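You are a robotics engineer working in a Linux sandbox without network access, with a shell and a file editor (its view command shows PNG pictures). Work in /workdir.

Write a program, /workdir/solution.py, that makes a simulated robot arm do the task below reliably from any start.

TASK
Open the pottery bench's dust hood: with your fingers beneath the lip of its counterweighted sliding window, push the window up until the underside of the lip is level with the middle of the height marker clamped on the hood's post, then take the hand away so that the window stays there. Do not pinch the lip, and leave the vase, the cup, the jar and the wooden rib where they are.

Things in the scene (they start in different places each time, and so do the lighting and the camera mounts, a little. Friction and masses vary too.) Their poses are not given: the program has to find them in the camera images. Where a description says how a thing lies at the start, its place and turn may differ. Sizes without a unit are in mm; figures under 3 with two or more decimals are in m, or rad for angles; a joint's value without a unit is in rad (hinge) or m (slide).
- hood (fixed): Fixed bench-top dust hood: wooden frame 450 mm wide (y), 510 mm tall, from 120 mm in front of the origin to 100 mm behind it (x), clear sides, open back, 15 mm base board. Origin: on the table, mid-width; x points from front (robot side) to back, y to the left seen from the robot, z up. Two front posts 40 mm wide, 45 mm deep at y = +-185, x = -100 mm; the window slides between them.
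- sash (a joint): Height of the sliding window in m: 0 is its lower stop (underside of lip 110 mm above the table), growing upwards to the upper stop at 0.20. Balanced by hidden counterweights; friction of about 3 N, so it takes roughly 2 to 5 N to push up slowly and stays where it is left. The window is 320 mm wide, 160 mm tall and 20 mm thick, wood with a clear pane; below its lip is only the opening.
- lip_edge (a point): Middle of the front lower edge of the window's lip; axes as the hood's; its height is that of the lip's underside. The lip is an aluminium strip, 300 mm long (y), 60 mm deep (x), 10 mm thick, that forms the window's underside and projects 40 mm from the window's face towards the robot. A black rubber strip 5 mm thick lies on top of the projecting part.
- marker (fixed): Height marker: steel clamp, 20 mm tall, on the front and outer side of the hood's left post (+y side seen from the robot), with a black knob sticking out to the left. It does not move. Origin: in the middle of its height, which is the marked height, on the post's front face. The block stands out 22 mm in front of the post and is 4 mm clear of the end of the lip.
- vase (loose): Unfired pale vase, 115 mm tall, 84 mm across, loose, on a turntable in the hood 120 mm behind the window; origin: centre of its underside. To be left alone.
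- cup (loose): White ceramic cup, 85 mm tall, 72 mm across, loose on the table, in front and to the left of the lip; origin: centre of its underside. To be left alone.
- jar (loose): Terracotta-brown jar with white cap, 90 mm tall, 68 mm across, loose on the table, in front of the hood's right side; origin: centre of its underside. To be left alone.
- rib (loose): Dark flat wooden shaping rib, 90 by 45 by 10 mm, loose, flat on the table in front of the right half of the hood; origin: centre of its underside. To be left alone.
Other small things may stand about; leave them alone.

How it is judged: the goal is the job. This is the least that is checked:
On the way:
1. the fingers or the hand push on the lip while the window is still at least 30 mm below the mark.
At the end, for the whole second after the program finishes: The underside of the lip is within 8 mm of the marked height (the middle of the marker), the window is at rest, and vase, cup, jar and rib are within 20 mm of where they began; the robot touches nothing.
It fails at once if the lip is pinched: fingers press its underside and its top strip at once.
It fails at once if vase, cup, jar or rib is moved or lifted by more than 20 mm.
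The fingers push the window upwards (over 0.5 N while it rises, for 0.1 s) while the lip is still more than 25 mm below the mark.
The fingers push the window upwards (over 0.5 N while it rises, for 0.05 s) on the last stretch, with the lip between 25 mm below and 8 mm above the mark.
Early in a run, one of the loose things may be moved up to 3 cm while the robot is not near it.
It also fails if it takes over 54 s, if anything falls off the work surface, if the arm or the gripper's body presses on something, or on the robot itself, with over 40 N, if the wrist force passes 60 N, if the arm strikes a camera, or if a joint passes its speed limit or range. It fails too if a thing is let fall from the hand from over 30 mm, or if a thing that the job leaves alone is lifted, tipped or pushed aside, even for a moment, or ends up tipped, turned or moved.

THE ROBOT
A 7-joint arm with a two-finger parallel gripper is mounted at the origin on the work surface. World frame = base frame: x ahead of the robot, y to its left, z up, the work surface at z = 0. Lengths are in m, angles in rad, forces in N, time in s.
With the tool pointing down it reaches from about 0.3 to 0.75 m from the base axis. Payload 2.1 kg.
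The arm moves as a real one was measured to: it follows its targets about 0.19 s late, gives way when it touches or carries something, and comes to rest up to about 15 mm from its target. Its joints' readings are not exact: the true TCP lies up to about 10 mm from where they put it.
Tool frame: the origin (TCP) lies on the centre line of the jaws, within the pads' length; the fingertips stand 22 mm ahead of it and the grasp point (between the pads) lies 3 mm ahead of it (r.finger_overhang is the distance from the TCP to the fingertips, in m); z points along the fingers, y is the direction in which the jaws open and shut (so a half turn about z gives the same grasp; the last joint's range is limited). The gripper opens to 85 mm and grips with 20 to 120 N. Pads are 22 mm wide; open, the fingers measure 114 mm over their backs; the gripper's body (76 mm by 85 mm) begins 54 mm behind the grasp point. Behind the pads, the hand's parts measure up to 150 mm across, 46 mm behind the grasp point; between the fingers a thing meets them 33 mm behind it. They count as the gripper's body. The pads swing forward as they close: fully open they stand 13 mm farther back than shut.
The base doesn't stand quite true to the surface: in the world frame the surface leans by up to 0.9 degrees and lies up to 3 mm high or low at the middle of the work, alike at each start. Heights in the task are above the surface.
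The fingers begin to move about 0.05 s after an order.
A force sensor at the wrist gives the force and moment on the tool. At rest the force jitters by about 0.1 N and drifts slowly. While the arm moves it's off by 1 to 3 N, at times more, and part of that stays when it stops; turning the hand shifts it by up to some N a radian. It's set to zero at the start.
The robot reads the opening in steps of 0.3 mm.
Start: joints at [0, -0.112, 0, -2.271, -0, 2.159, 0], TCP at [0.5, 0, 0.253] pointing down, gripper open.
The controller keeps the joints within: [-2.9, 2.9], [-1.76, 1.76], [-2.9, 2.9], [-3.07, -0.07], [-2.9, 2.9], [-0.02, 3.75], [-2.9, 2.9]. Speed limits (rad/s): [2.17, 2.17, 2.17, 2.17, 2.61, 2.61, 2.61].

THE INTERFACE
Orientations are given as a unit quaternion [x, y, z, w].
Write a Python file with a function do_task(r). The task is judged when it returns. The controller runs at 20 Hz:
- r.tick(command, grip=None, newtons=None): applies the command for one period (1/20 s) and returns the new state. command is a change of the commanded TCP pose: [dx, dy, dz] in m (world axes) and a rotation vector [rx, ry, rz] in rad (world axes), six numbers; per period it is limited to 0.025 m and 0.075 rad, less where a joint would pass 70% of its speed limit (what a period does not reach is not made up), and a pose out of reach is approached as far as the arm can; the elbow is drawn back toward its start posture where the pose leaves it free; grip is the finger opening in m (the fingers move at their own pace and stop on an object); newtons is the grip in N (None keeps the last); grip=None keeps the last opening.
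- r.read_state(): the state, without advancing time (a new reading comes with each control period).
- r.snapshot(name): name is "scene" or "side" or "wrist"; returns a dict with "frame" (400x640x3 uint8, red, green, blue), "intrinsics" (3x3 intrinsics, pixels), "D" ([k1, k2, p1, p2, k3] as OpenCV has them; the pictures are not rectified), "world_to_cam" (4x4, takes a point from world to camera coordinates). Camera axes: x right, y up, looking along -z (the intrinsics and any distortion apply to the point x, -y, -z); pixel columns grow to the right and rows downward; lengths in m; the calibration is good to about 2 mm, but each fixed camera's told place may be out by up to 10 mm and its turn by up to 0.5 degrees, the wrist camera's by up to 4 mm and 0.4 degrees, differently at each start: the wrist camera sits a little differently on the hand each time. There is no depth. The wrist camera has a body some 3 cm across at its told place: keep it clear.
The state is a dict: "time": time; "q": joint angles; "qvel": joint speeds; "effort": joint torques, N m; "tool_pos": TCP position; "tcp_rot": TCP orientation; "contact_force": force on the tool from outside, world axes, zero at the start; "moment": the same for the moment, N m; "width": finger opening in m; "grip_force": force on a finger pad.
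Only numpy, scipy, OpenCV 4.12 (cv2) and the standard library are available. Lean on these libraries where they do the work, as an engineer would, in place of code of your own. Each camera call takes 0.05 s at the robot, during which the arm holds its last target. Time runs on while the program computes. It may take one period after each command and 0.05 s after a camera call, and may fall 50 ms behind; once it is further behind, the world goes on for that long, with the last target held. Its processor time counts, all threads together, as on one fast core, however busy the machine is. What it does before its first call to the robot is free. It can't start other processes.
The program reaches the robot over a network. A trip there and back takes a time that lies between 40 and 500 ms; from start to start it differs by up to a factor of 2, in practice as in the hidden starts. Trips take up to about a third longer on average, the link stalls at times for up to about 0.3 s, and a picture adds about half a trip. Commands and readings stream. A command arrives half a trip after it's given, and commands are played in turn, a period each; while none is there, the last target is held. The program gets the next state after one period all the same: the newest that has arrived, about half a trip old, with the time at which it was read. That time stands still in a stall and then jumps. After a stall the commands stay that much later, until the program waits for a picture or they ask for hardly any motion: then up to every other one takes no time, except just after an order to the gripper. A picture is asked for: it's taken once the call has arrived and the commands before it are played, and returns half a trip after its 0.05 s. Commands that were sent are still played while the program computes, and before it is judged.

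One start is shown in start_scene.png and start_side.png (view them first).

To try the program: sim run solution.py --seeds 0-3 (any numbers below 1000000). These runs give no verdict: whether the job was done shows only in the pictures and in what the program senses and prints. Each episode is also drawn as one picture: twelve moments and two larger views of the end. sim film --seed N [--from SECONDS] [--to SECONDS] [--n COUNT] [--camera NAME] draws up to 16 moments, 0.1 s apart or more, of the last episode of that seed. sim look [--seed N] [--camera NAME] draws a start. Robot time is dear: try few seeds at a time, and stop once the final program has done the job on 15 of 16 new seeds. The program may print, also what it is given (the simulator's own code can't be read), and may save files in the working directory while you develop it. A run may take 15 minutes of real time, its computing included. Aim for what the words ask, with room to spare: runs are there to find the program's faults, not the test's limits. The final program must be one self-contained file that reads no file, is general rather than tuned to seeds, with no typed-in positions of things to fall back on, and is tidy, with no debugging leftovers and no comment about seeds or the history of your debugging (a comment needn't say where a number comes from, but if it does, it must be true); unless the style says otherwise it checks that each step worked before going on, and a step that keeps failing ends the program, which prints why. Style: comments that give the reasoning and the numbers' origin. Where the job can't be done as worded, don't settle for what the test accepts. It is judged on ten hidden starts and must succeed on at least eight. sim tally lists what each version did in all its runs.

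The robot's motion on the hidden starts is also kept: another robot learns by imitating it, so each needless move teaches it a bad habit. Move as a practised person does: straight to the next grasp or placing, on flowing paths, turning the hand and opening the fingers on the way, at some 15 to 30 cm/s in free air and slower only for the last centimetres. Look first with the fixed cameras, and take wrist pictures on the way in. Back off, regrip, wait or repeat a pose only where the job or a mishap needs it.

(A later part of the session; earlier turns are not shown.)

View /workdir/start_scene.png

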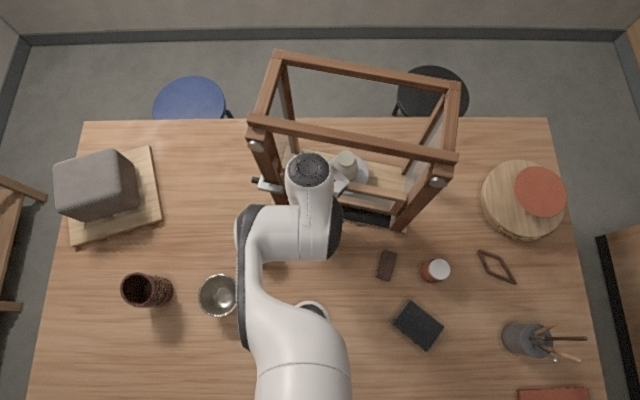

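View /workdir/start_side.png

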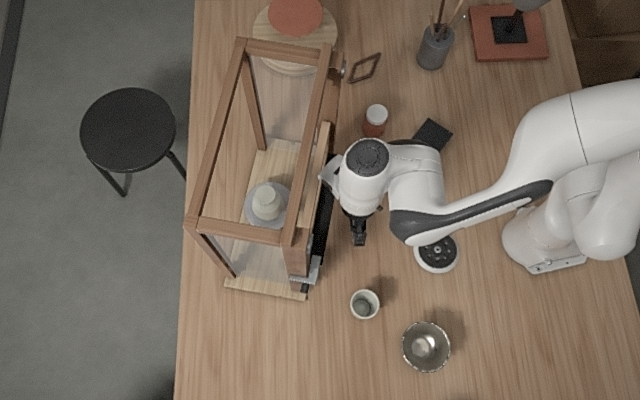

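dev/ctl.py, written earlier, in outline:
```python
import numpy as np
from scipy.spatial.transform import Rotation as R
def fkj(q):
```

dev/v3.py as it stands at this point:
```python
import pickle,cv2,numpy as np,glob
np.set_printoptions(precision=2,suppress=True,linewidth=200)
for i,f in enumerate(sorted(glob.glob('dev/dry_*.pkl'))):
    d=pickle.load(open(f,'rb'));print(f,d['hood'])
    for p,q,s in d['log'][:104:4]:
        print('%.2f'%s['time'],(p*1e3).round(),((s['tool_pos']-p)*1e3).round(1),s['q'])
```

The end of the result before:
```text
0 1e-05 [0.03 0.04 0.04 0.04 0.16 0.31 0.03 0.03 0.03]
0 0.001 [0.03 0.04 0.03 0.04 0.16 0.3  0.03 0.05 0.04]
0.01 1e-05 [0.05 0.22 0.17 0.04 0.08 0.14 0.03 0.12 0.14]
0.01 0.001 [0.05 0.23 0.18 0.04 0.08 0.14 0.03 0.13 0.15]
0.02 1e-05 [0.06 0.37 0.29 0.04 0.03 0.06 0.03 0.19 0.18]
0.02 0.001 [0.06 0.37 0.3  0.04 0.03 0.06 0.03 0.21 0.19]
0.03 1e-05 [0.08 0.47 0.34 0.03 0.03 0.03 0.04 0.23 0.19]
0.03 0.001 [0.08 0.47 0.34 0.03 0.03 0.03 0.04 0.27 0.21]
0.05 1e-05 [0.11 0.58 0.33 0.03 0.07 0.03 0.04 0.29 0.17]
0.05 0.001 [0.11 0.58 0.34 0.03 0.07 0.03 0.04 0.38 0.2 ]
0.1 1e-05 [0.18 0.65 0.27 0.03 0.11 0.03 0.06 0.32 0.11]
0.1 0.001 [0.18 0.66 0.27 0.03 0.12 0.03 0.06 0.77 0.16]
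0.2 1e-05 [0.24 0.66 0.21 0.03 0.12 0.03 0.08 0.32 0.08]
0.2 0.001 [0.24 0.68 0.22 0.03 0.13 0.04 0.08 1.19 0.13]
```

```bash
cd /workdir; cat > dev/plan.py <<'E'
import sys;sys.path.insert(0,'dev')
from ctl import *
import itertools
np.set_printoptions(precision=2,suppress=True,linewidth=200)
def att(p,yaw,th,frac):
    h=np.arctan2(p[1],p[0]);h=yaw+frac*(h-yaw);t=np.radians(th)
    z=np.array([np.cos(t)*np.cos(h),np.cos(t)*np.sin(h),-np.sin(t)]);e=np.array([-np.sin(yaw),np.cos(yaw),0])
    x=np.cross(z,e);x/=np.linalg.norm(x);return R.from_matrix(np.column_stack([x,np.cross(z,x),z]))
def pitch(p,lo):return max(lo,49.7-59*(np.hypot(*p[:2])-.58)-94*(p[2]-.1))
def run(x,y,yaw,k,frac,ycf):
    Rh=R.from_euler('z',yaw);o=np.array([x,y,0]);m=o+Rh.apply([-.15,.06,0]);psi=np.arctan2(m[1],m[0])-yaw
    yc=.06-ycf*psi;W=lambda a,z:o+Rh.apply([-.15-a,yc,z])
    q=q0.copy();p,M,_=fkj(q);Q=R.from_matrix(M);F=[];QS=[]
    def go(fn,T):
        nonlocal q,p,Q
        N=int(T*20);fm=0
        for i in range(1,N+1):
            p1,Q1=fn(.5-.5*np.cos(np.pi*i/N));q,f=step(q,np.r_[p1-p,(Q1*Q.inv()).as_rotvec()],k,clip=False);p,Q=p1,Q1;fm=max(fm,f);QS.append(q)
        F.append(fm)
    p0,Q0=p,Q;L=W(.06,.27);QL=att(L,yaw,46,frac);rv=(QL*Q0.inv()).as_rotvec()
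    go(lambda u:(p0+u*(L-p0),R.from_rotvec(u*rv)*Q0),1.2)
    E=W(.005,.088);Mid=W(.06,.11)
    def f(u):
        pp=(1-u)**2*L+2*u*(1-u)*Mid+u*u*E;return pp,att(pp,yaw,pitch(pp,46),frac)
    go(f,1.3)
    U=W(.005,.275)
    def f(u):
        pp=E+u*(U-E);return pp,att(pp,yaw,pitch(pp,40),frac)
    go(f,1.8)
    QS=np.array(QS);return np.r_[F,QS[:,5].max(),QS[:,3].min(),abs(QS[:,2]).max(),abs(QS[:,4]).max(),np.degrees(np.arctan2(E[1],E[0])-yaw),yc]
for k,frac,ycf in((0,1,.15),(.03,1,.15),(0,1,0),(0,.5,.08),(0,0,0)):
    print(k,frac,ycf);A=[]
    for x,y,yaw in itertools.product((.67,.715,.765),(-.11,0,.11),(-.23,.23)):
        A.append(run(x,y,yaw,k,frac,ycf))
        if (k,frac,ycf)==(0,1,.15):print(x,y,yaw,A[-1])
    print('max',np.max(A,0),'min',np.min(A,0))
E
python3 dev/plan.py
```

```text
0 1 0.15
0.67 -0.11 -0.23 [ 0.55  0.52  0.21  3.64 -2.98  0.03  0.02  8.28  0.03]
0.67 -0.11 0.23 [  0.52   0.5    0.23   3.62  -3.07   0.21   0.2  -16.55   0.12]
0.67 0 -0.23 [ 0.54  0.52  0.21  3.63 -2.99  0.22  0.19 17.06 -0.  ]
0.67 0 0.23 [ 0.53  0.5   0.22  3.62 -3.06  0.01  0.01 -7.49  0.09]
0.67 0.11 -0.23 [ 0.55  0.66  0.27  3.64 -2.96  0.43  0.37 26.09 -0.03]
0.67 0.11 0.23 [ 0.54  0.52  0.21  3.63 -2.99  0.18  0.17  1.13  0.06]
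0.715 -0.11 -0.23 [ 0.57  0.49  0.23  3.67 -2.84  0.03  0.02  8.62  0.03]
0.715 -0.11 0.23 [  0.55   0.51   0.22   3.64  -2.94   0.21   0.18 -16.47   0.12]
0.715 0 -0.23 [ 0.56  0.5   0.24  3.66 -2.85  0.23  0.19 16.94  0.  ]
0.715 0 0.23 [ 0.56  0.52  0.22  3.65 -2.92  0.02  0.01 -7.89  0.09]
0.715 0.11 -0.23 [ 0.57  0.71  0.25  3.67 -2.82  0.44  0.36 25.43 -0.02]
0.715 0.11 0.23 [ 0.56  0.51  0.23  3.66 -2.86  0.18  0.16  0.31  0.06]
0.765 -0.11 -0.23 [ 0.57  0.42  0.22  3.69 -2.68  0.04  0.02  8.96  0.03]
0.765 -0.11 0.23 [  0.57   0.47   0.24   3.68  -2.78   0.22   0.18 -16.37   0.12]
0.765 0 -0.23 [ 0.57  0.48  0.23  3.69 -2.7   0.24  0.18 16.8   0.  ]
0.765 0 0.23 [ 0.57  0.45  0.23  3.68 -2.76  0.02  0.01 -8.29  0.09]
0.765 0.11 -0.23 [ 0.57  1.    0.24  3.7  -2.67  0.46  0.34 24.76 -0.02]
0.765 0.11 0.23 [ 0.57  0.44  0.23  3.69 -2.71  0.18  0.15 -0.52  0.06]
max [ 0.57  1.    0.27  3.7  -2.67  0.46  0.37 26.09  0.12] min [  0.52   0.42   0.21   3.62  -3.07   0.01   0.01 -16.55  -0.03]
0.03 1 0.15
max [ 0.57  0.85  0.23  3.69 -2.67  0.32  0.35 26.09  0.12] min [  0.52   0.42   0.2    3.62  -3.07   0.03   0.02 -16.55  -0.03]
0 1 0
max [ 0.57  1.38  0.41  3.71 -2.53  0.69  0.54 34.11  0.06] min [  0.53   0.41   0.21   3.62  -3.04   0.08   0.06 -22.94   0.06]
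0 0.5 0.08
max [ 1.18  4.43  1.75  3.78 -2.55  2.44  2.2  30.    0.09] min [  0.52   0.5    0.2    3.09  -3.05   0.08   0.15 -19.6    0.01]
0 0 0
max [ 1.06  1.91  0.99  3.7  -2.44  2.23  2.27 34.11  0.06] min [  0.51   0.41   0.2    2.75  -3.03   0.09   0.13 -22.94   0.06]
```

```bash
cd /workdir; cat > dev/vision.py <<'E'
"""Open the dust hood's sliding window up to the height marker.

1. The fixed cameras find the hood by the edges of its top frame.
2. The hand shuts and tips forward. One wrist picture on the way in gives the hood's
   exact pose and the heights of the lip and the marker.
3. The shut fingers swing in beneath the lip and push it up with their sides. Being
   shut, they cannot pinch it.
4. Just short of the mark a second picture shows lip and marker side by side, so the
   errors of the camera's mount and the joint readings cancel in the gap between them.
5. The hand closes that gap and draws back; a last picture checks the result.

Lengths are in m. "Hood axes": x from front to back, y to the left, z up.
"""
from collections import deque
from dataclasses import dataclass, replace

import cv2
import numpy as np
from scipy.interpolate import BPoly
from scipy.optimize import least_squares
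from scipy.spatial.transform import Rotation, Slerp

# The hood, in hood axes, from the task's description.
POST_FRONT, POST_BACK = -0.1225, -0.0775
POST_INNER, POST_OUTER = 0.165, 0.205
BOARD_TOP = 0.015
WINDOW_FACE = -0.110                    # 20 mm thick, centred on the posts
LIP_FRONT = WINDOW_FACE - 0.040
LIP_END = 0.150
LIP_THICK, STRIP_TOP = 0.010, 0.015     # above the lip's underside
LIP_LOWEST, LIP_HIGHEST = 0.110, 0.310  # the underside at the window's two stops
MARKER_FRONT = POST_FRONT - 0.022
MARKER_INNER = LIP_END + 0.004
MARKER_HALF = 0.010
# Not in the description: triangulated from the two fixed cameras and rounded.
MARKER_OUTER = 0.213
RAIL_TOP, HEADER_TOP = 0.49, 0.51
BACK_RAIL_X, HEADER_X = (0.08, 0.10), (-0.095, -0.075)
SIDE_RAIL_Y = (-0.20, -0.18, 0.18, 0.20)

# Outline of the shut hand in a wrist picture (column, row), traced from pictures and
# grown by some 15 pixels because the camera sits differently each time.
HAND_OUTLINE = np.array([(50, 400), (185, 300), (240, 288), (250, 232), (338, 232),
                         (348, 288), (395, 292), (545, 400)])


class Failure(Exception):
    """A step did not work; the text says why."""


# ---------------------------------------------------------------------- seeing

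@dataclass(frozen=True)
class Hood:
    """The hood's pose, and the heights in it of the lip's underside and the mark."""
    origin: np.ndarray
    turn: Rotation
    lip: float = LIP_LOWEST
    mark: float = LIP_HIGHEST

    def to_world(self, points):
        return np.asarray(points) @ self.turn.as_matrix().T + self.origin

    def from_world(self, points):
        return (np.asarray(points) - self.origin) @ self.turn.as_matrix()


class View:
    """An undistorted picture with its camera model."""

    def __init__(self, shot, hidden=None):
        frame = np.asarray(shot["frame"])
        intrinsics = np.asarray(shot["intrinsics"], float)
        world_to_cam = np.asarray(shot["world_to_cam"], float)
        maps = cv2.initUndistortRectifyMap(intrinsics, np.asarray(shot["D"], float), None,
                                           intrinsics, frame.shape[1::-1], cv2.CV_32FC1)
        clear = np.full(frame.shape[:2], 255, np.uint8)
        if hidden is not None:
            cv2.fillPoly(clear, [hidden], 0)
        self.clear = cv2.remap(clear, *maps, cv2.INTER_NEAREST)
        self.rgb = cv2.remap(frame, *maps, cv2.INTER_LINEAR, borderMode=cv2.BORDER_REPLICATE)
        # Colour counts double: it tells wood from wood better than brightness does,
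        # which shadows also change.
        self.lab = cv2.cvtColor(self.rgb, cv2.COLOR_RGB2YCrCb) * np.float32([1, 2, 2])
        self.pose = np.linalg.inv(world_to_cam)
        self.matrix = intrinsics @ np.diag([1, -1, -1]) @ world_to_cam[:3]

    def project(self, points):
        scaled = points @ self.matrix[:, :3].T + self.matrix[:, 3]
        return scaled[..., :2] / scaled[..., 2:]

    def sees(self, pixels):
        return sample(self.clear, pixels) == 255


def sample(image, pixels):
    """The image's values on a 2-D array of (column, row) points; 0 outside it."""
    return cv2.remap(image, pixels.astype(np.float32), None, cv2.INTER_LINEAR)


def grid(xs, ys, zs):
    """All combinations of the coordinates, as rows of points."""
    return np.stack(np.meshgrid(xs, ys, zs, indexing="ij"), -1).reshape(-1, 3)


def edge_field(image):
    """(cos 2a, sin 2a) of each pixel's edge normal a, faded out where there is no edge.

    Slopes over about 6 grey levels a pixel all count alike, so the result depends on
    the edges' directions and hardly on the lighting.
    """
    dx = cv2.Sobel(image, -1, 1, 0, scale=1 / 8)
    dy = cv2.Sobel(image, -1, 0, 1, scale=1 / 8)
    xx, yy, xy = (cv2.transform(p, np.ones((1, 3))) for p in (dx * dx, dy * dy, dx * dy))
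    strength = xx + yy + 6 ** 2
    return cv2.merge([(xx - yy) / strength, 2 * xy / strength])


def find_hood(views):
    """The hood's rough pose, from its top frame, which stands clear of the arm.

    The pictures are warped into plans at the frame's two heights. For each turn, every
    place is scored by how well the eight long edges of the four bars show there.
    """
    step, size = 0.004, 200
    centre = np.array([0.7, 0.0])  # a 0.8 m square: holds any hood the arm can work on
    middle = (size - 1) / 2
    x0, y0 = centre - step * middle

    def plan_edges(z):
        plane = np.array([[step, 0, x0], [0, step, y0], [0, 0, z], [0, 0, 1]])
        return np.mean([edge_field(cv2.warpPerspective(
            view.lab, view.matrix @ plane, (size, size), borderMode=cv2.BORDER_REPLICATE,
            flags=cv2.INTER_LINEAR | cv2.WARP_INVERSE_MAP)) for view in views], axis=0)

    plans = plan_edges(RAIL_TOP), plan_edges(HEADER_TOP)
    found = []
    for degrees in range(-30, 31):
        yaw = np.radians(degrees)
        spin = cv2.getRotationMatrix2D((middle, middle), degrees, 1)
        facing = np.float32([np.cos(2 * yaw), np.sin(2 * yaw)])
        rails, header = (cv2.warpAffine(cv2.transform(p, facing[None]), spin, (size, size))
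                         for p in plans)
        # Average along the bars' free lengths: 91 cells across the hood, 37 along it.
        back, front = cv2.blur(rails, (1, 91)), cv2.blur(header, (1, 91))
        side = cv2.blur(-rails, (37, 1))
        score = (sum(np.roll(back, -round(x / step), 1) for x in BACK_RAIL_X)
                 + sum(np.roll(front, -round(x / step), 1) for x in HEADER_X)
                 + sum(np.roll(side, -round(y / step), 0) for y in SIDE_RAIL_Y)) / 8
        _, best, _, cell = cv2.minMaxLoc(score)
        found.append((best, yaw, cell))
    best, yaw, cell = max(found)
    DBG('find', best) #DBG
    if best < 0.25:  # a hood scores about 0.5
        raise Failure(f"the fixed cameras show no hood (match {best:.2f})")
    turn = Rotation.from_euler("z", yaw)
    return Hood(np.r_[centre, 0] + turn.apply(np.r_[(np.array(cell) - middle) * step, 0]), turn)


def post_edges():
    """The front posts' edges as (start, end, number of samples), in hood axes."""
    edges = []
    for side in (1, -1):
        inner, outer = side * POST_INNER, side * POST_OUTER
        edges += [((POST_FRONT, outer, BOARD_TOP), (POST_FRONT, outer, 0.25), 20),
                  ((POST_FRONT, inner, BOARD_TOP), (POST_FRONT, inner, 0.25), 20),
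                  # Higher up, the window hides the rear edge.
                  ((POST_BACK, inner, BOARD_TOP), (POST_BACK, inner, 0.06), 6),
                  ((POST_FRONT, inner, BOARD_TOP), (POST_FRONT, outer, BOARD_TOP), 8),
                  ((POST_FRONT, inner, BOARD_TOP), (POST_BACK, inner, BOARD_TOP), 6)]
    return edges


def lip_edges(z):
    """The same for the lip and its strip, with the underside at height z."""
    top = z + STRIP_TOP
    return ([((x, -LIP_END, height), (x, LIP_END, height), 40) for x, height in
             ((LIP_FRONT, z), (LIP_FRONT, z + LIP_THICK), (WINDOW_FACE, top))]
            + [((LIP_FRONT, y, top), (WINDOW_FACE, y, top), 4) for y in (-LIP_END, LIP_END)])


def marker_edges(z):
    """The same for the marker, with its middle at height z."""
    low, high = z - MARKER_HALF, z + MARKER_HALF
    return [((MARKER_FRONT, MARKER_INNER, low), (MARKER_FRONT, MARKER_OUTER, low), 20),
            ((POST_FRONT, POST_INNER, high), (POST_FRONT, POST_OUTER, high), 10)]


def edge_points(edges):
    """Points spread along the edges, and the edges' directions there."""
    starts, ends, counts = (np.array(column) for column in zip(*edges))
    shares = np.concatenate([(np.arange(n) + 0.5) / n for n in counts])[:, None]
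    spans = np.repeat(ends - starts, counts, axis=0)
    return np.repeat(starts, counts, axis=0) + shares * spans, spans


def edge_pixels(view, hood, edges):
    """Where the edges' points lie in the picture, and the edges' unit normals there."""
    points, spans = edge_points(edges)
    pixels = view.project(hood.to_world(points))
    along = view.project(hood.to_world(points + 0.01 * spans)) - pixels
    return pixels, along[:, ::-1] * (1, -1) / np.linalg.norm(along, axis=1, keepdims=True)


def align_posts(view, hood):
    """Shift the hood until its posts lie on those in a wrist picture.

    The search covers the fixed cameras' and the joints' 10 mm and the wrist camera's 4 mm.
    """
    field = cv2.GaussianBlur(edge_field(view.lab), (0, 0), 2)
    field[view.clear == 0] = 0
    points, _ = edge_points(post_edges())
    _, normals = edge_pixels(view, hood, post_edges())
    nx, ny = normals.T
    steps = np.linspace(-0.024, 0.024, 13)
    shifts = grid(steps, steps, steps)
    seen = sample(field, view.project(hood.to_world(points) + shifts[:, None]))
    scores = np.tensordot(seen, np.c_[nx * nx - ny * ny, 2 * nx * ny])
    DBG('align', shifts[scores.argmax()], scores.max() / len(points)) #DBG
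    return replace(hood, origin=hood.origin + shifts[scores.argmax()])


def height_profile(view, hood, image, x, ys, heights):
    """For each height, the image's median along a level line in the hood (masked if hidden)."""
    pixels = view.project(hood.to_world(grid(x, ys, heights))).reshape(len(ys), -1, 2)
    return np.ma.median(np.ma.array(sample(image, pixels), mask=~view.sees(pixels)), axis=0)


def find_lip(view, hood, lowest, highest):
    """The lip's height: a black strip with light wood above it and aluminium below."""
    heights = np.arange(lowest, highest, 0.001)
    light = np.log(view.lab[..., 0] + 10)
    ys = np.linspace(-LIP_END, LIP_END, 40)

    def line(x, above):
        return height_profile(view, hood, light, x, ys, heights + above)

    contrast = np.ma.minimum(
        line(WINDOW_FACE, STRIP_TOP + 0.002) - line(WINDOW_FACE, STRIP_TOP - 0.002),
        line(LIP_FRONT, LIP_THICK - 0.002) - line(LIP_FRONT, LIP_THICK + 0.002)).filled(0)
    DBG('lip', contrast.max(), heights[contrast.argmax()]) #DBG
    if contrast.max() < 0.3:
        raise Failure("the wrist camera does not see the lip where it should be")
    return heights[contrast.argmax()]


def find_mark(view, hood, lowest, highest):
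    """The marked height: grey steel begins above the red-brown of the left post."""
    heights = np.arange(lowest, highest, 0.001)
    red, green, blue = cv2.split(view.rgb.astype(np.float32))
    redness = (red - blue) / (red + green + blue + 10)
    # Use the part of the marker's face that has the post behind it, seen from the camera.
    eye = hood.from_world(view.pose[:3, 3])
    on_post = np.linspace(POST_OUTER - 0.020, POST_OUTER - 0.004, 9)
    ys = eye[1] + (on_post - eye[1]) * (MARKER_FRONT - eye[0]) / (POST_FRONT - eye[0])

    def band(*offsets):
        return np.ma.mean([height_profile(view, hood, redness, MARKER_FRONT, ys,
                                          heights - MARKER_HALF + dz) for dz in offsets], axis=0)

    contrast = (band(-0.001, -0.003, -0.006) - band(0.001, 0.003, 0.008)).filled(0)
    DBG('mark', contrast.max(), heights[contrast.argmax()]) #DBG
    if contrast.max() < 0.07:
        raise Failure("the wrist camera does not see the marker")
    return heights[contrast.argmax()]


def nearest_edges(view, pixels, normals, reach):
    """Look along each normal for a strong edge close by: (its pixel, whether there is one)."""
    offsets = np.arange(-reach - 1, reach + 1.01, 0.25)
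    probes = pixels[:, None] + offsets[:, None] * normals[:, None]
    colours = sample(view.lab, probes)
    change = np.linalg.norm(colours[:, 8:] - colours[:, :-8], axis=2)  # over two pixels
    offsets = offsets[4:-4]
    best = (change * np.exp(-0.5 * (offsets / reach) ** 2)).argmax(axis=1)
    valid = view.sees(probes).all(axis=1) & (change.max(axis=1) > 12)  # above wood grain
    return pixels + offsets[best, None] * normals, valid


def fit_edges(view, hood):
    """Refine the pose and both heights on the edges of posts, lip and marker."""
    # Each unknown is scaled by how far it may be out, and held weakly at zero: shift,
    # turn (the table leans by up to 0.9 degrees), lip, mark.
    spread = np.r_[[0.005] * 3, np.radians([0.7, 0.7, 1.5]), 0.02, 0.02]
    pivot = np.array([LIP_FRONT, 0, hood.lip])

    def changed(x):
        x = x * spread
        turn = hood.turn * Rotation.from_rotvec(x[3:6])
        origin = hood.to_world(pivot + x[:3]) - turn.apply(pivot)
        return Hood(origin, turn, hood.lip + x[6], hood.mark + x[7])

    parts = [edge_points(e)[0] for e in (post_edges(), lip_edges(0), marker_edges(0))]
    part = np.repeat(range(3), [len(p) for p in parts])
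    points = np.vstack(parts)

    def misses(x):
        new = changed(x)
        lifted = points + np.outer(np.array([0, new.lip, new.mark])[part], (0, 0, 1))
        return ((view.project(new.to_world(lifted)) - targets) * normals).sum(axis=1)

    x = np.zeros(len(spread))
    for reach in (6, 4, 2.5):
        new = changed(x)
        edges = post_edges() + lip_edges(new.lip) + marker_edges(new.mark)
        pixels, normals = edge_pixels(view, new, edges)
        targets, valid = nearest_edges(view, pixels, normals, reach)
        x = least_squares(lambda x: np.r_[misses(x)[valid], x], x, loss="cauchy",
                          f_scale=reach / 3, max_nfev=8).x
    agree = np.bincount(part[valid & (np.abs(misses(x)) < 1.5)], minlength=3)
    DBG('fit', agree, np.bincount(part[valid]), x * spread * 1e3) #DBG
    for name, count, least in zip(("posts", "lip", "marker"), agree, (10, 15, 6)):
        if count < least:
            raise Failure(f"the edges of the {name} do not match the wrist picture")
    return changed(x)


def survey(view, hood):
    """Everything about the hood, from a wrist picture of its whole front."""
    hood = align_posts(view, hood)
    hood = replace(hood, lip=find_lip(view, hood, LIP_LOWEST - 0.015, LIP_HIGHEST))
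    # The window starts at least 30 mm below the mark.
    hood = replace(hood, mark=find_mark(view, hood, hood.lip + 0.03, LIP_HIGHEST + 0.04))
    return fit_edges(view, hood)
E
cat > dev/t2.py <<'E'
import sys;sys.path.insert(0,'dev')
import vision as V
from vision import *
import pickle,glob,time
np.set_printoptions(precision=3,suppress=True,linewidth=200)
V.DBG=lambda *a:print('    ',*a)
def draw(v,h,S=3):
    im=cv2.resize(v.rgb[...,::-1],None,fx=S,fy=S,interpolation=cv2.INTER_CUBIC)
    px,_=edge_pixels(v,h,post_edges()+lip_edges(h.lip)+marker_edges(h.mark))
    for p in px:cv2.circle(im,tuple(np.round((p+.5)*S-.5).astype(int).tolist()),2,(0,255,0),-1)
    cv2.drawContours(im,[c*S for c in cv2.findContours(255-v.clear,0,1)[0]],-1,(255,0,0))
    return im[::-1,::-1]
ims=[]
for f in sorted(glob.glob('dev/dry_*.pkl')):
    d=pickle.load(open(f,'rb'));S=d['shots']
    t=time.process_time();h0=find_hood([View(S[0][2]),View(S[1][2])]);print(f,h0.origin,time.process_time()-t)
    for tag,n,s,st in S:
        if n=='wrist':
            T=np.eye(4);T[:3,:3]=Rotation.from_quat(st['tcp_rot']).as_matrix();T[:3,3]=st['tool_pos']
            print('  mount',(np.linalg.inv(T)@np.linalg.inv(s['world_to_cam']))[:3,3]*1e3)
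        if n=='wrist' and tag[:2] in('lo','up') and tag[:3]!='low':
            t=time.process_time();v=View(s,HAND_OUTLINE)
            try:h=survey(v,h0)
            except Failure as e:print(e);continue
            print(tag,h.to_world([LIP_FRONT,0,h.lip])*1e3,h.turn.as_euler('xyz',degrees=True),'%.1f %.1f'%(h.lip*1e3,h.mark*1e3),'%.3f'%(time.process_time()-t))
            if tag=='look1':ims.append(draw(v,h))
cv2.imwrite('dev/a.png',np.vstack([i[:950] for i in ims[:2]]))
E
python3 dev/t2.py
```

View /workdir/dev/a.png

```text
     find 0.5707264542579651
dev/dry_15103.pkl [0.677 0.018 0.   ] 0.07891343200000012
  mount [ -81.196  -10.964 -120.719]
  mount [ -73.573   -6.129 -120.634]
     align [ 0.02  -0.012  0.004] 0.24376917587297225
     lip 0.5008817 0.12200000000000003
     mark 0.20886093378067017 0.2240000000000001
     fit [ 74 112  20] [ 78 128  28] [  1.771   2.993   4.664   2.758  -3.951 -15.848  -5.571  -6.928]
look0 [551.393  35.    125.093] [  0.16   -0.225 -10.908] 116.4 217.1 0.138
  mount [ -81.104  -10.914 -120.765]
     align [ 0.02  -0.012  0.004] 0.2475946299516819
     lip 0.46644497 0.12100000000000002
     mark 0.23472383618354797 0.2240000000000001
     fit [ 84 106  20] [ 91 127  30] [  1.467   3.364   4.461   3.188  -4.59  -13.167  -4.163  -6.494]
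look1 [551.155  35.417 125.299] [  0.184  -0.262 -10.755] 116.8 217.5 0.190
  mount [ -78.185  -12.124 -126.899]
  mount [ -81.677  -10.837 -120.827]
  mount [ -83.856  -10.677 -117.592]
     align [ 0.02  -0.012  0.004] 0.21521708907260145
     lip 0.49395633 0.12100000000000002
     mark 0.1997888783613841 0.2240000000000001
     fit [ 74 124  28] [ 84 128  30] [  1.813   4.231   5.205   0.25    8.048 -15.095  -5.472  -7.891]
up0 [551.582  36.211 124.733] [  0.011   0.461 -10.865] 115.5 216.1 0.193
  mount [ -81.248  -10.955 -120.585]
     align [ 0.02  -0.012  0.004] 0.2094215090940824
     lip 0.43182468 0.12100000000000002
     mark 0.21026649077733356 0.2240000000000001
     fit [ 78 109  20] [ 84 128  30] [  1.198   3.438   4.033   2.96   -4.71  -12.32   -3.891  -6.371]
up1 [550.902  35.535 125.142] [  0.171  -0.269 -10.706] 117.1 217.6 0.175
     find 0.5592910647392273
dev/dry_18711.pkl [0.753 0.033 0.   ] 0.20903619200000012
  mount [ -81.192  -10.962 -120.734]
  mount [ -77.549   -3.347 -122.735]
     align [ 0.016 -0.004  0.   ] 0.2956185662555517
     lip 0.8738265 0.14000000000000004
     mark 0.1321016252040863 0.26900000000000013
     fit [ 82 108  17] [100 114  17] [  1.59    1.948  -5.294  -7.623   0.345 -19.582   4.682   5.43 ]
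look0 [622.785  57.098 139.388] [ -0.437   0.015 -11.122] 144.7 274.4 0.177
  mount [ -81.209  -11.084 -120.813]
     align [ 0.016 -0.004  0.   ] 0.3180179981411523
     lip 0.90129185 0.13900000000000004
     mark 0.13392344117164612 0.26900000000000013
     fit [ 89 122  23] [100 124  23] [  2.065   3.145   5.441  -7.945   2.654 -21.095  -6.085  -5.687]
look1 [623.428  58.116 138.357] [ -0.457   0.147 -11.209] 132.9 263.3 0.189
  mount [ -76.9     -9.604 -131.064]
  mount [ -81.152  -10.934 -120.921]
  mount [ -83.439  -11.442 -116.666]
     align [ 0.016 -0.004  0.   ] 0.2449452379741649
     lip 0.9445729 0.13800000000000004
     mark 0.15161519249280295 0.2680000000000001
     fit [ 72 106  14] [ 83 106  14] [  2.367   4.418   3.916  -8.26   11.615 -23.325  -5.145  -3.169]
up0 [623.905  59.33  136.772] [ -0.481   0.66  -11.339] 132.9 264.8 0.192
  mount [ -81.219  -10.96  -120.729]
     align [ 0.016 -0.004  0.   ] 0.26093334885906877
     lip 0.93137264 0.13800000000000004
     mark 0.16072644790013632 0.2680000000000001
     fit [ 72 118  17] [ 83 120  17] [  2.504   4.658   4.45   -9.584  11.046 -24.792  -5.492  -3.571]
up1 [624.079  59.534 136.959] [ -0.557   0.626 -11.424] 132.5 264.4 0.164
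     find 0.6375924944877625
dev/dry_47705.pkl [ 0.697 -0.098  0.   ] 0.22407556399999962
  mount [ -81.189  -10.95  -120.756]
  mount [ -74.41   -12.958 -120.666]
     align [ 0.008 -0.012  0.012] 0.23620237429103025
     lip 0.52437544 0.13000000000000003
     mark 0.13418574134508768 0.2380000000000001
     fit [ 65 114  26] [ 79 121  27] [ 2.928  2.874 -6.479 -7.629 34.504 -6.118  5.034  5.095]
look0 [ 558.514 -112.367  140.552] [-0.443  1.976  1.642] 135.0 243.1 0.159
  mount [ -81.181  -11.003 -120.738]
     align [ 0.008 -0.012  0.012] 0.23646512110084375
     lip 0.4564073 0.13100000000000003
     mark 0.138805349667867 0.2380000000000001
     fit [ 65 119  27] [ 81 124  27] [ 2.817  3.249  3.016 -7.633 32.244 -6.739 -5.03  -3.654]
look1 [ 558.056 -112.083  140.989] [-0.444  1.846  1.607] 126.0 234.3 0.177
  mount [ -78.595  -11.208 -125.519]
  mount [ -81.204  -10.876 -120.753]
  mount [ -83.826  -10.952 -116.463]
     align [ 0.004 -0.012  0.012] 0.1997005918138515
     lip 0.44284582 0.13200000000000003
     mark 0.13313398758570355 0.2390000000000001
     fit [ 59 120  29] [ 78 122  30] [  6.059   4.706   2.473 -12.235  27.129 -13.188  -5.694  -3.891]
up0 [ 557.253 -110.544  140.781] [-0.711  1.55   1.235] 126.3 235.1 0.191
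  mount [ -81.197  -10.974 -120.715]
     align [ 0.004 -0.012  0.012] 0.21082618282888005
     lip 0.52540684 0.13300000000000003
     mark 0.13336865107218424 0.2400000000000001
     fit [ 53 117  29] [ 73 123  29] [ 6.018  3.147 -5.254 -8.333 35.321 -8.393  0.99   2.193]
up1 [ 557.454 -112.02   140.736] [-0.486  2.022  1.51 ] 134.0 242.2 0.191
```

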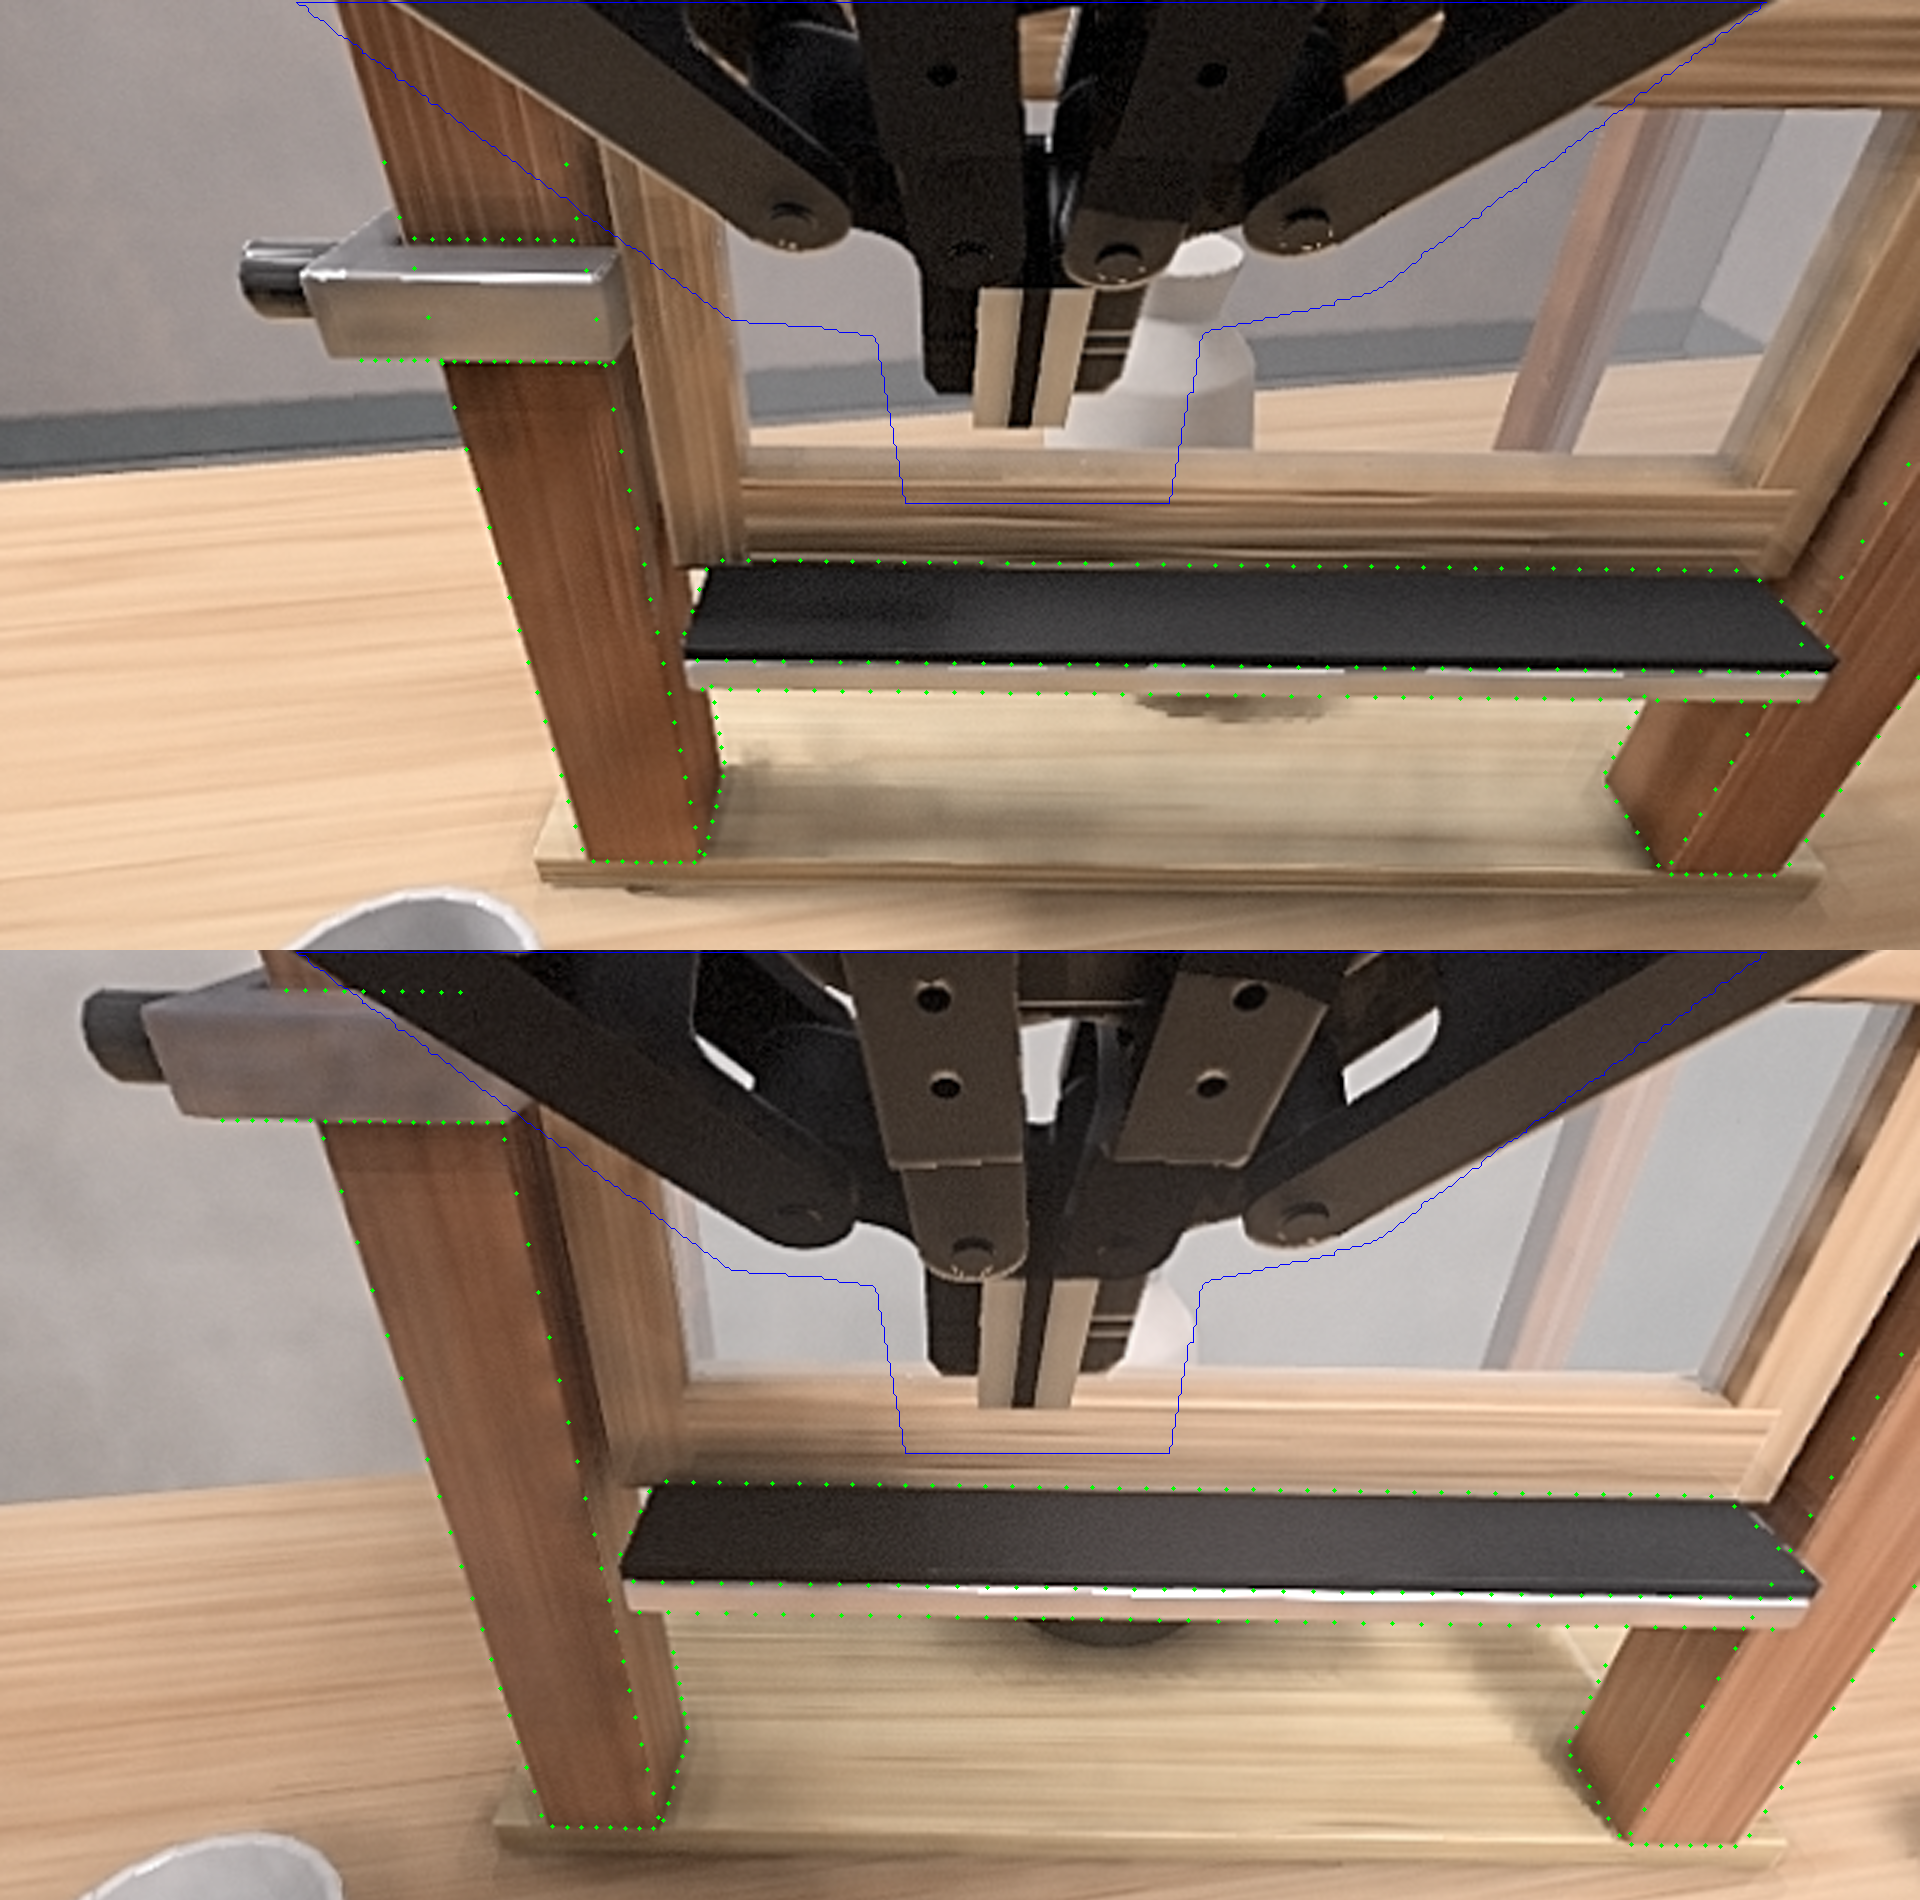

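```bash
cd /workdir; cat > dev/ba.py <<'E'
import sys;sys.path.insert(0,'dev')
import vision as V
from vision import *
import pickle,glob
np.set_printoptions(precision=2,suppress=True,linewidth=200)
V.DBG=lambda *a:None
D=[]
for f in sorted(glob.glob('dev/dry_*.pkl')):
    d=pickle.load(open(f,'rb'));S=d['shots'];h0=find_hood([View(S[0][2]),View(S[1][2])])
    vs={t:View(s,HAND_OUTLINE) for t,n,s,_ in S if n=='wrist' and t in('look1','low1','up1')}
    D.append((survey(vs['look1'],h0),list(vs.values())))
names='lipF winF pin pout pback alu mF mIn mOut lipEnd'.split()
g0=np.array([-.153,-.113,.165,.205,-.0775,.01,-.1445,.154,.217,.15])
def edges(g,h):
    lf,wf,pi,po,pb,al,mf,mi,mo,le=g;E=[];P=POST_FRONT;z=h.lip;m=h.mark
    for s in(1,-1):
        E+=[((P,s*po,.015),(P,s*po,.25),30),((P,s*pi,.015),(P,s*pi,.25),30),((pb,s*pi,.015),(pb,s*pi,.06),8),((P,s*pi,.015),(P,s*po,.015),8),((P,s*pi,.015),(pb,s*pi,.015),8)]
        E+=[((lf,s*le,z+.015),(wf,s*le,z+.015),14),((lf,s*le,z),(lf,s*le,z+.015),6)]
    E+=[((x,-le,k),(x,le,k),40) for x,k in((lf,z),(lf,z+al),(wf,z+.015))]
    E+=[((mf,mi,m-.01),(mf,mo,m-.01),20),((mf,mi,m+.01),(mf,mo,m+.01),10),((P,pi,m+.01),(P,po,m+.01),10),((mf,mo,m-.01),(mf,mo,m+.01),8),((mf,mi,m-.01),(mf,mi,m+.01),8)]
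    return E
def un(x,i):
    h=D[i][0];p=x[10+8*i:18+8*i]*1e-3
    return g0+x[:10]*1e-3,Hood(h.origin+p[:3],h.turn*Rotation.from_rotvec(p[3:6]),h.lip+p[6],h.mark+p[7])
def vh(x,i,j,h):
    p=x[34+(i*3+j)*6:][:6]*1e-3;c=D[i][1][j].pose[:3,3];Q=Rotation.from_rotvec(p[3:]*3)
    return replace(h,origin=c+Q.apply(h.origin-c)+p[:3],turn=Q*h.turn)
x=np.zeros(34+54)
for reach in(8,6,4,3,2.5,2.5):
    obs=[]
    for i,(_,vs) in enumerate(D):
        g,h=un(x,i)
        for j,v in enumerate(vs):
            px,n=edge_pixels(v,vh(x,i,j,h),edges(g,h));obs.append((i,j,v,n,*nearest_edges(v,px,n,reach)))
    def f(x):
        o=[];P=[edge_points(edges(*un(x,i)))[0] for i in range(3)]
        for i,j,v,n,t,ok in obs:o.append(((v.project(vh(x,i,j,un(x,i)[1]).to_world(P[i]))-t)*n).sum(1)[ok])
        return np.r_[np.concatenate(o),x[:34]*.01,np.repeat(x[34:],9)*.15]
    s=least_squares(f,x,loss='cauchy',f_scale=reach/4,max_nfev=12);x=s.x
    print(reach,dict(zip(names,(un(x,0)[0]*1e3).round(1).tolist())),np.median(abs(s.fun)))
print(x[34:].reshape(-1,6))
ims=[]
for i in range(3):
    g,h=un(x,i);print(h.origin*1e3,h.turn.as_euler('xyz',degrees=True),h.lip,h.mark)
for i,j in((0,0),(2,1)):
    g,h=un(x,i);v=D[i][1][j];S=3
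    im=cv2.resize(v.rgb[...,::-1],None,fx=S,fy=S,interpolation=cv2.INTER_CUBIC)
    for p in edge_pixels(v,vh(x,i,j,h),edges(g,h))[0]:cv2.circle(im,tuple(np.round((p+.5)*S-.5).astype(int).tolist()),1,(0,255,0),-1)
    ims.append(im[::-1,::-1][100:900])
cv2.imwrite('dev/a.png',np.vstack(ims))
E
python3 dev/ba.py
```

View /workdir/dev/a.png

```text
8 {'lipF': -149.4, 'winF': -110.4, 'pin': 169.8, 'pout': 210.1, 'pback': -78.9, 'alu': 10.2, 'mF': -141.4, 'mIn': 154.5, 'mOut': 226.1, 'lipEnd': 154.4} 0.28111138516940004
6 {'lipF': -150.0, 'winF': -111.2, 'pin': 170.8, 'pout': 211.3, 'pback': -78.7, 'alu': 10.3, 'mF': -142.0, 'mIn': 155.0, 'mOut': 227.5, 'lipEnd': 155.1} 0.25084108746580003
4 {'lipF': -150.6, 'winF': -112.1, 'pin': 170.6, 'pout': 211.0, 'pback': -78.6, 'alu': 10.2, 'mF': -142.3, 'mIn': 154.5, 'mOut': 227.0, 'lipEnd': 154.5} 0.22371071530697237
3 {'lipF': -150.4, 'winF': -112.3, 'pin': 169.7, 'pout': 209.9, 'pback': -78.9, 'alu': 10.2, 'mF': -141.9, 'mIn': 153.9, 'mOut': 225.9, 'lipEnd': 153.7} 0.22092343443020493
2.5 {'lipF': -150.1, 'winF': -112.4, 'pin': 168.7, 'pout': 208.6, 'pback': -79.1, 'alu': 10.1, 'mF': -141.5, 'mIn': 153.0, 'mOut': 224.8, 'lipEnd': 152.8} 0.23133829202247985
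2.5 {'lipF': -150.1, 'winF': -112.3, 'pin': 168.7, 'pout': 208.6, 'pback': -79.1, 'alu': 10.1, 'mF': -141.5, 'mIn': 153.1, 'mOut': 224.9, 'lipEnd': 152.8} 0.23441994310883796
[[ 0.68  0.12  0.06  0.16 -0.82 -0.24]
 [-1.03 -0.42 -0.04 -0.04  0.88  0.21]
 [ 0.31  0.29 -0.02  0.02 -0.4   0.04]
 [ 1.73  0.35 -0.58 -0.36 -0.4  -0.09]
 [-1.76 -0.23  0.81  0.03  0.08 -0.31]
 [ 0.02 -0.12 -0.21  0.46 -0.36  0.47]
 [ 0.77 -0.23  0.14 -0.27  0.01 -0.08]
 [-0.85 -0.03  0.71  0.55  0.43  0.33]
 [ 0.07  0.25 -0.87 -0.26 -0.79 -0.26]]
[703.12   5.42   3.23] [  0.31  -0.81 -10.57] 0.12030152821193127 0.22120096342674855
[774.41  25.81   0.29] [ -0.04  -1.14 -10.78] 0.13897429136660489 0.26977212938412987
[ 711.69 -110.08    8.32] [-0.58 -1.11  1.45] 0.1341779933067346 0.2439259147589923
```

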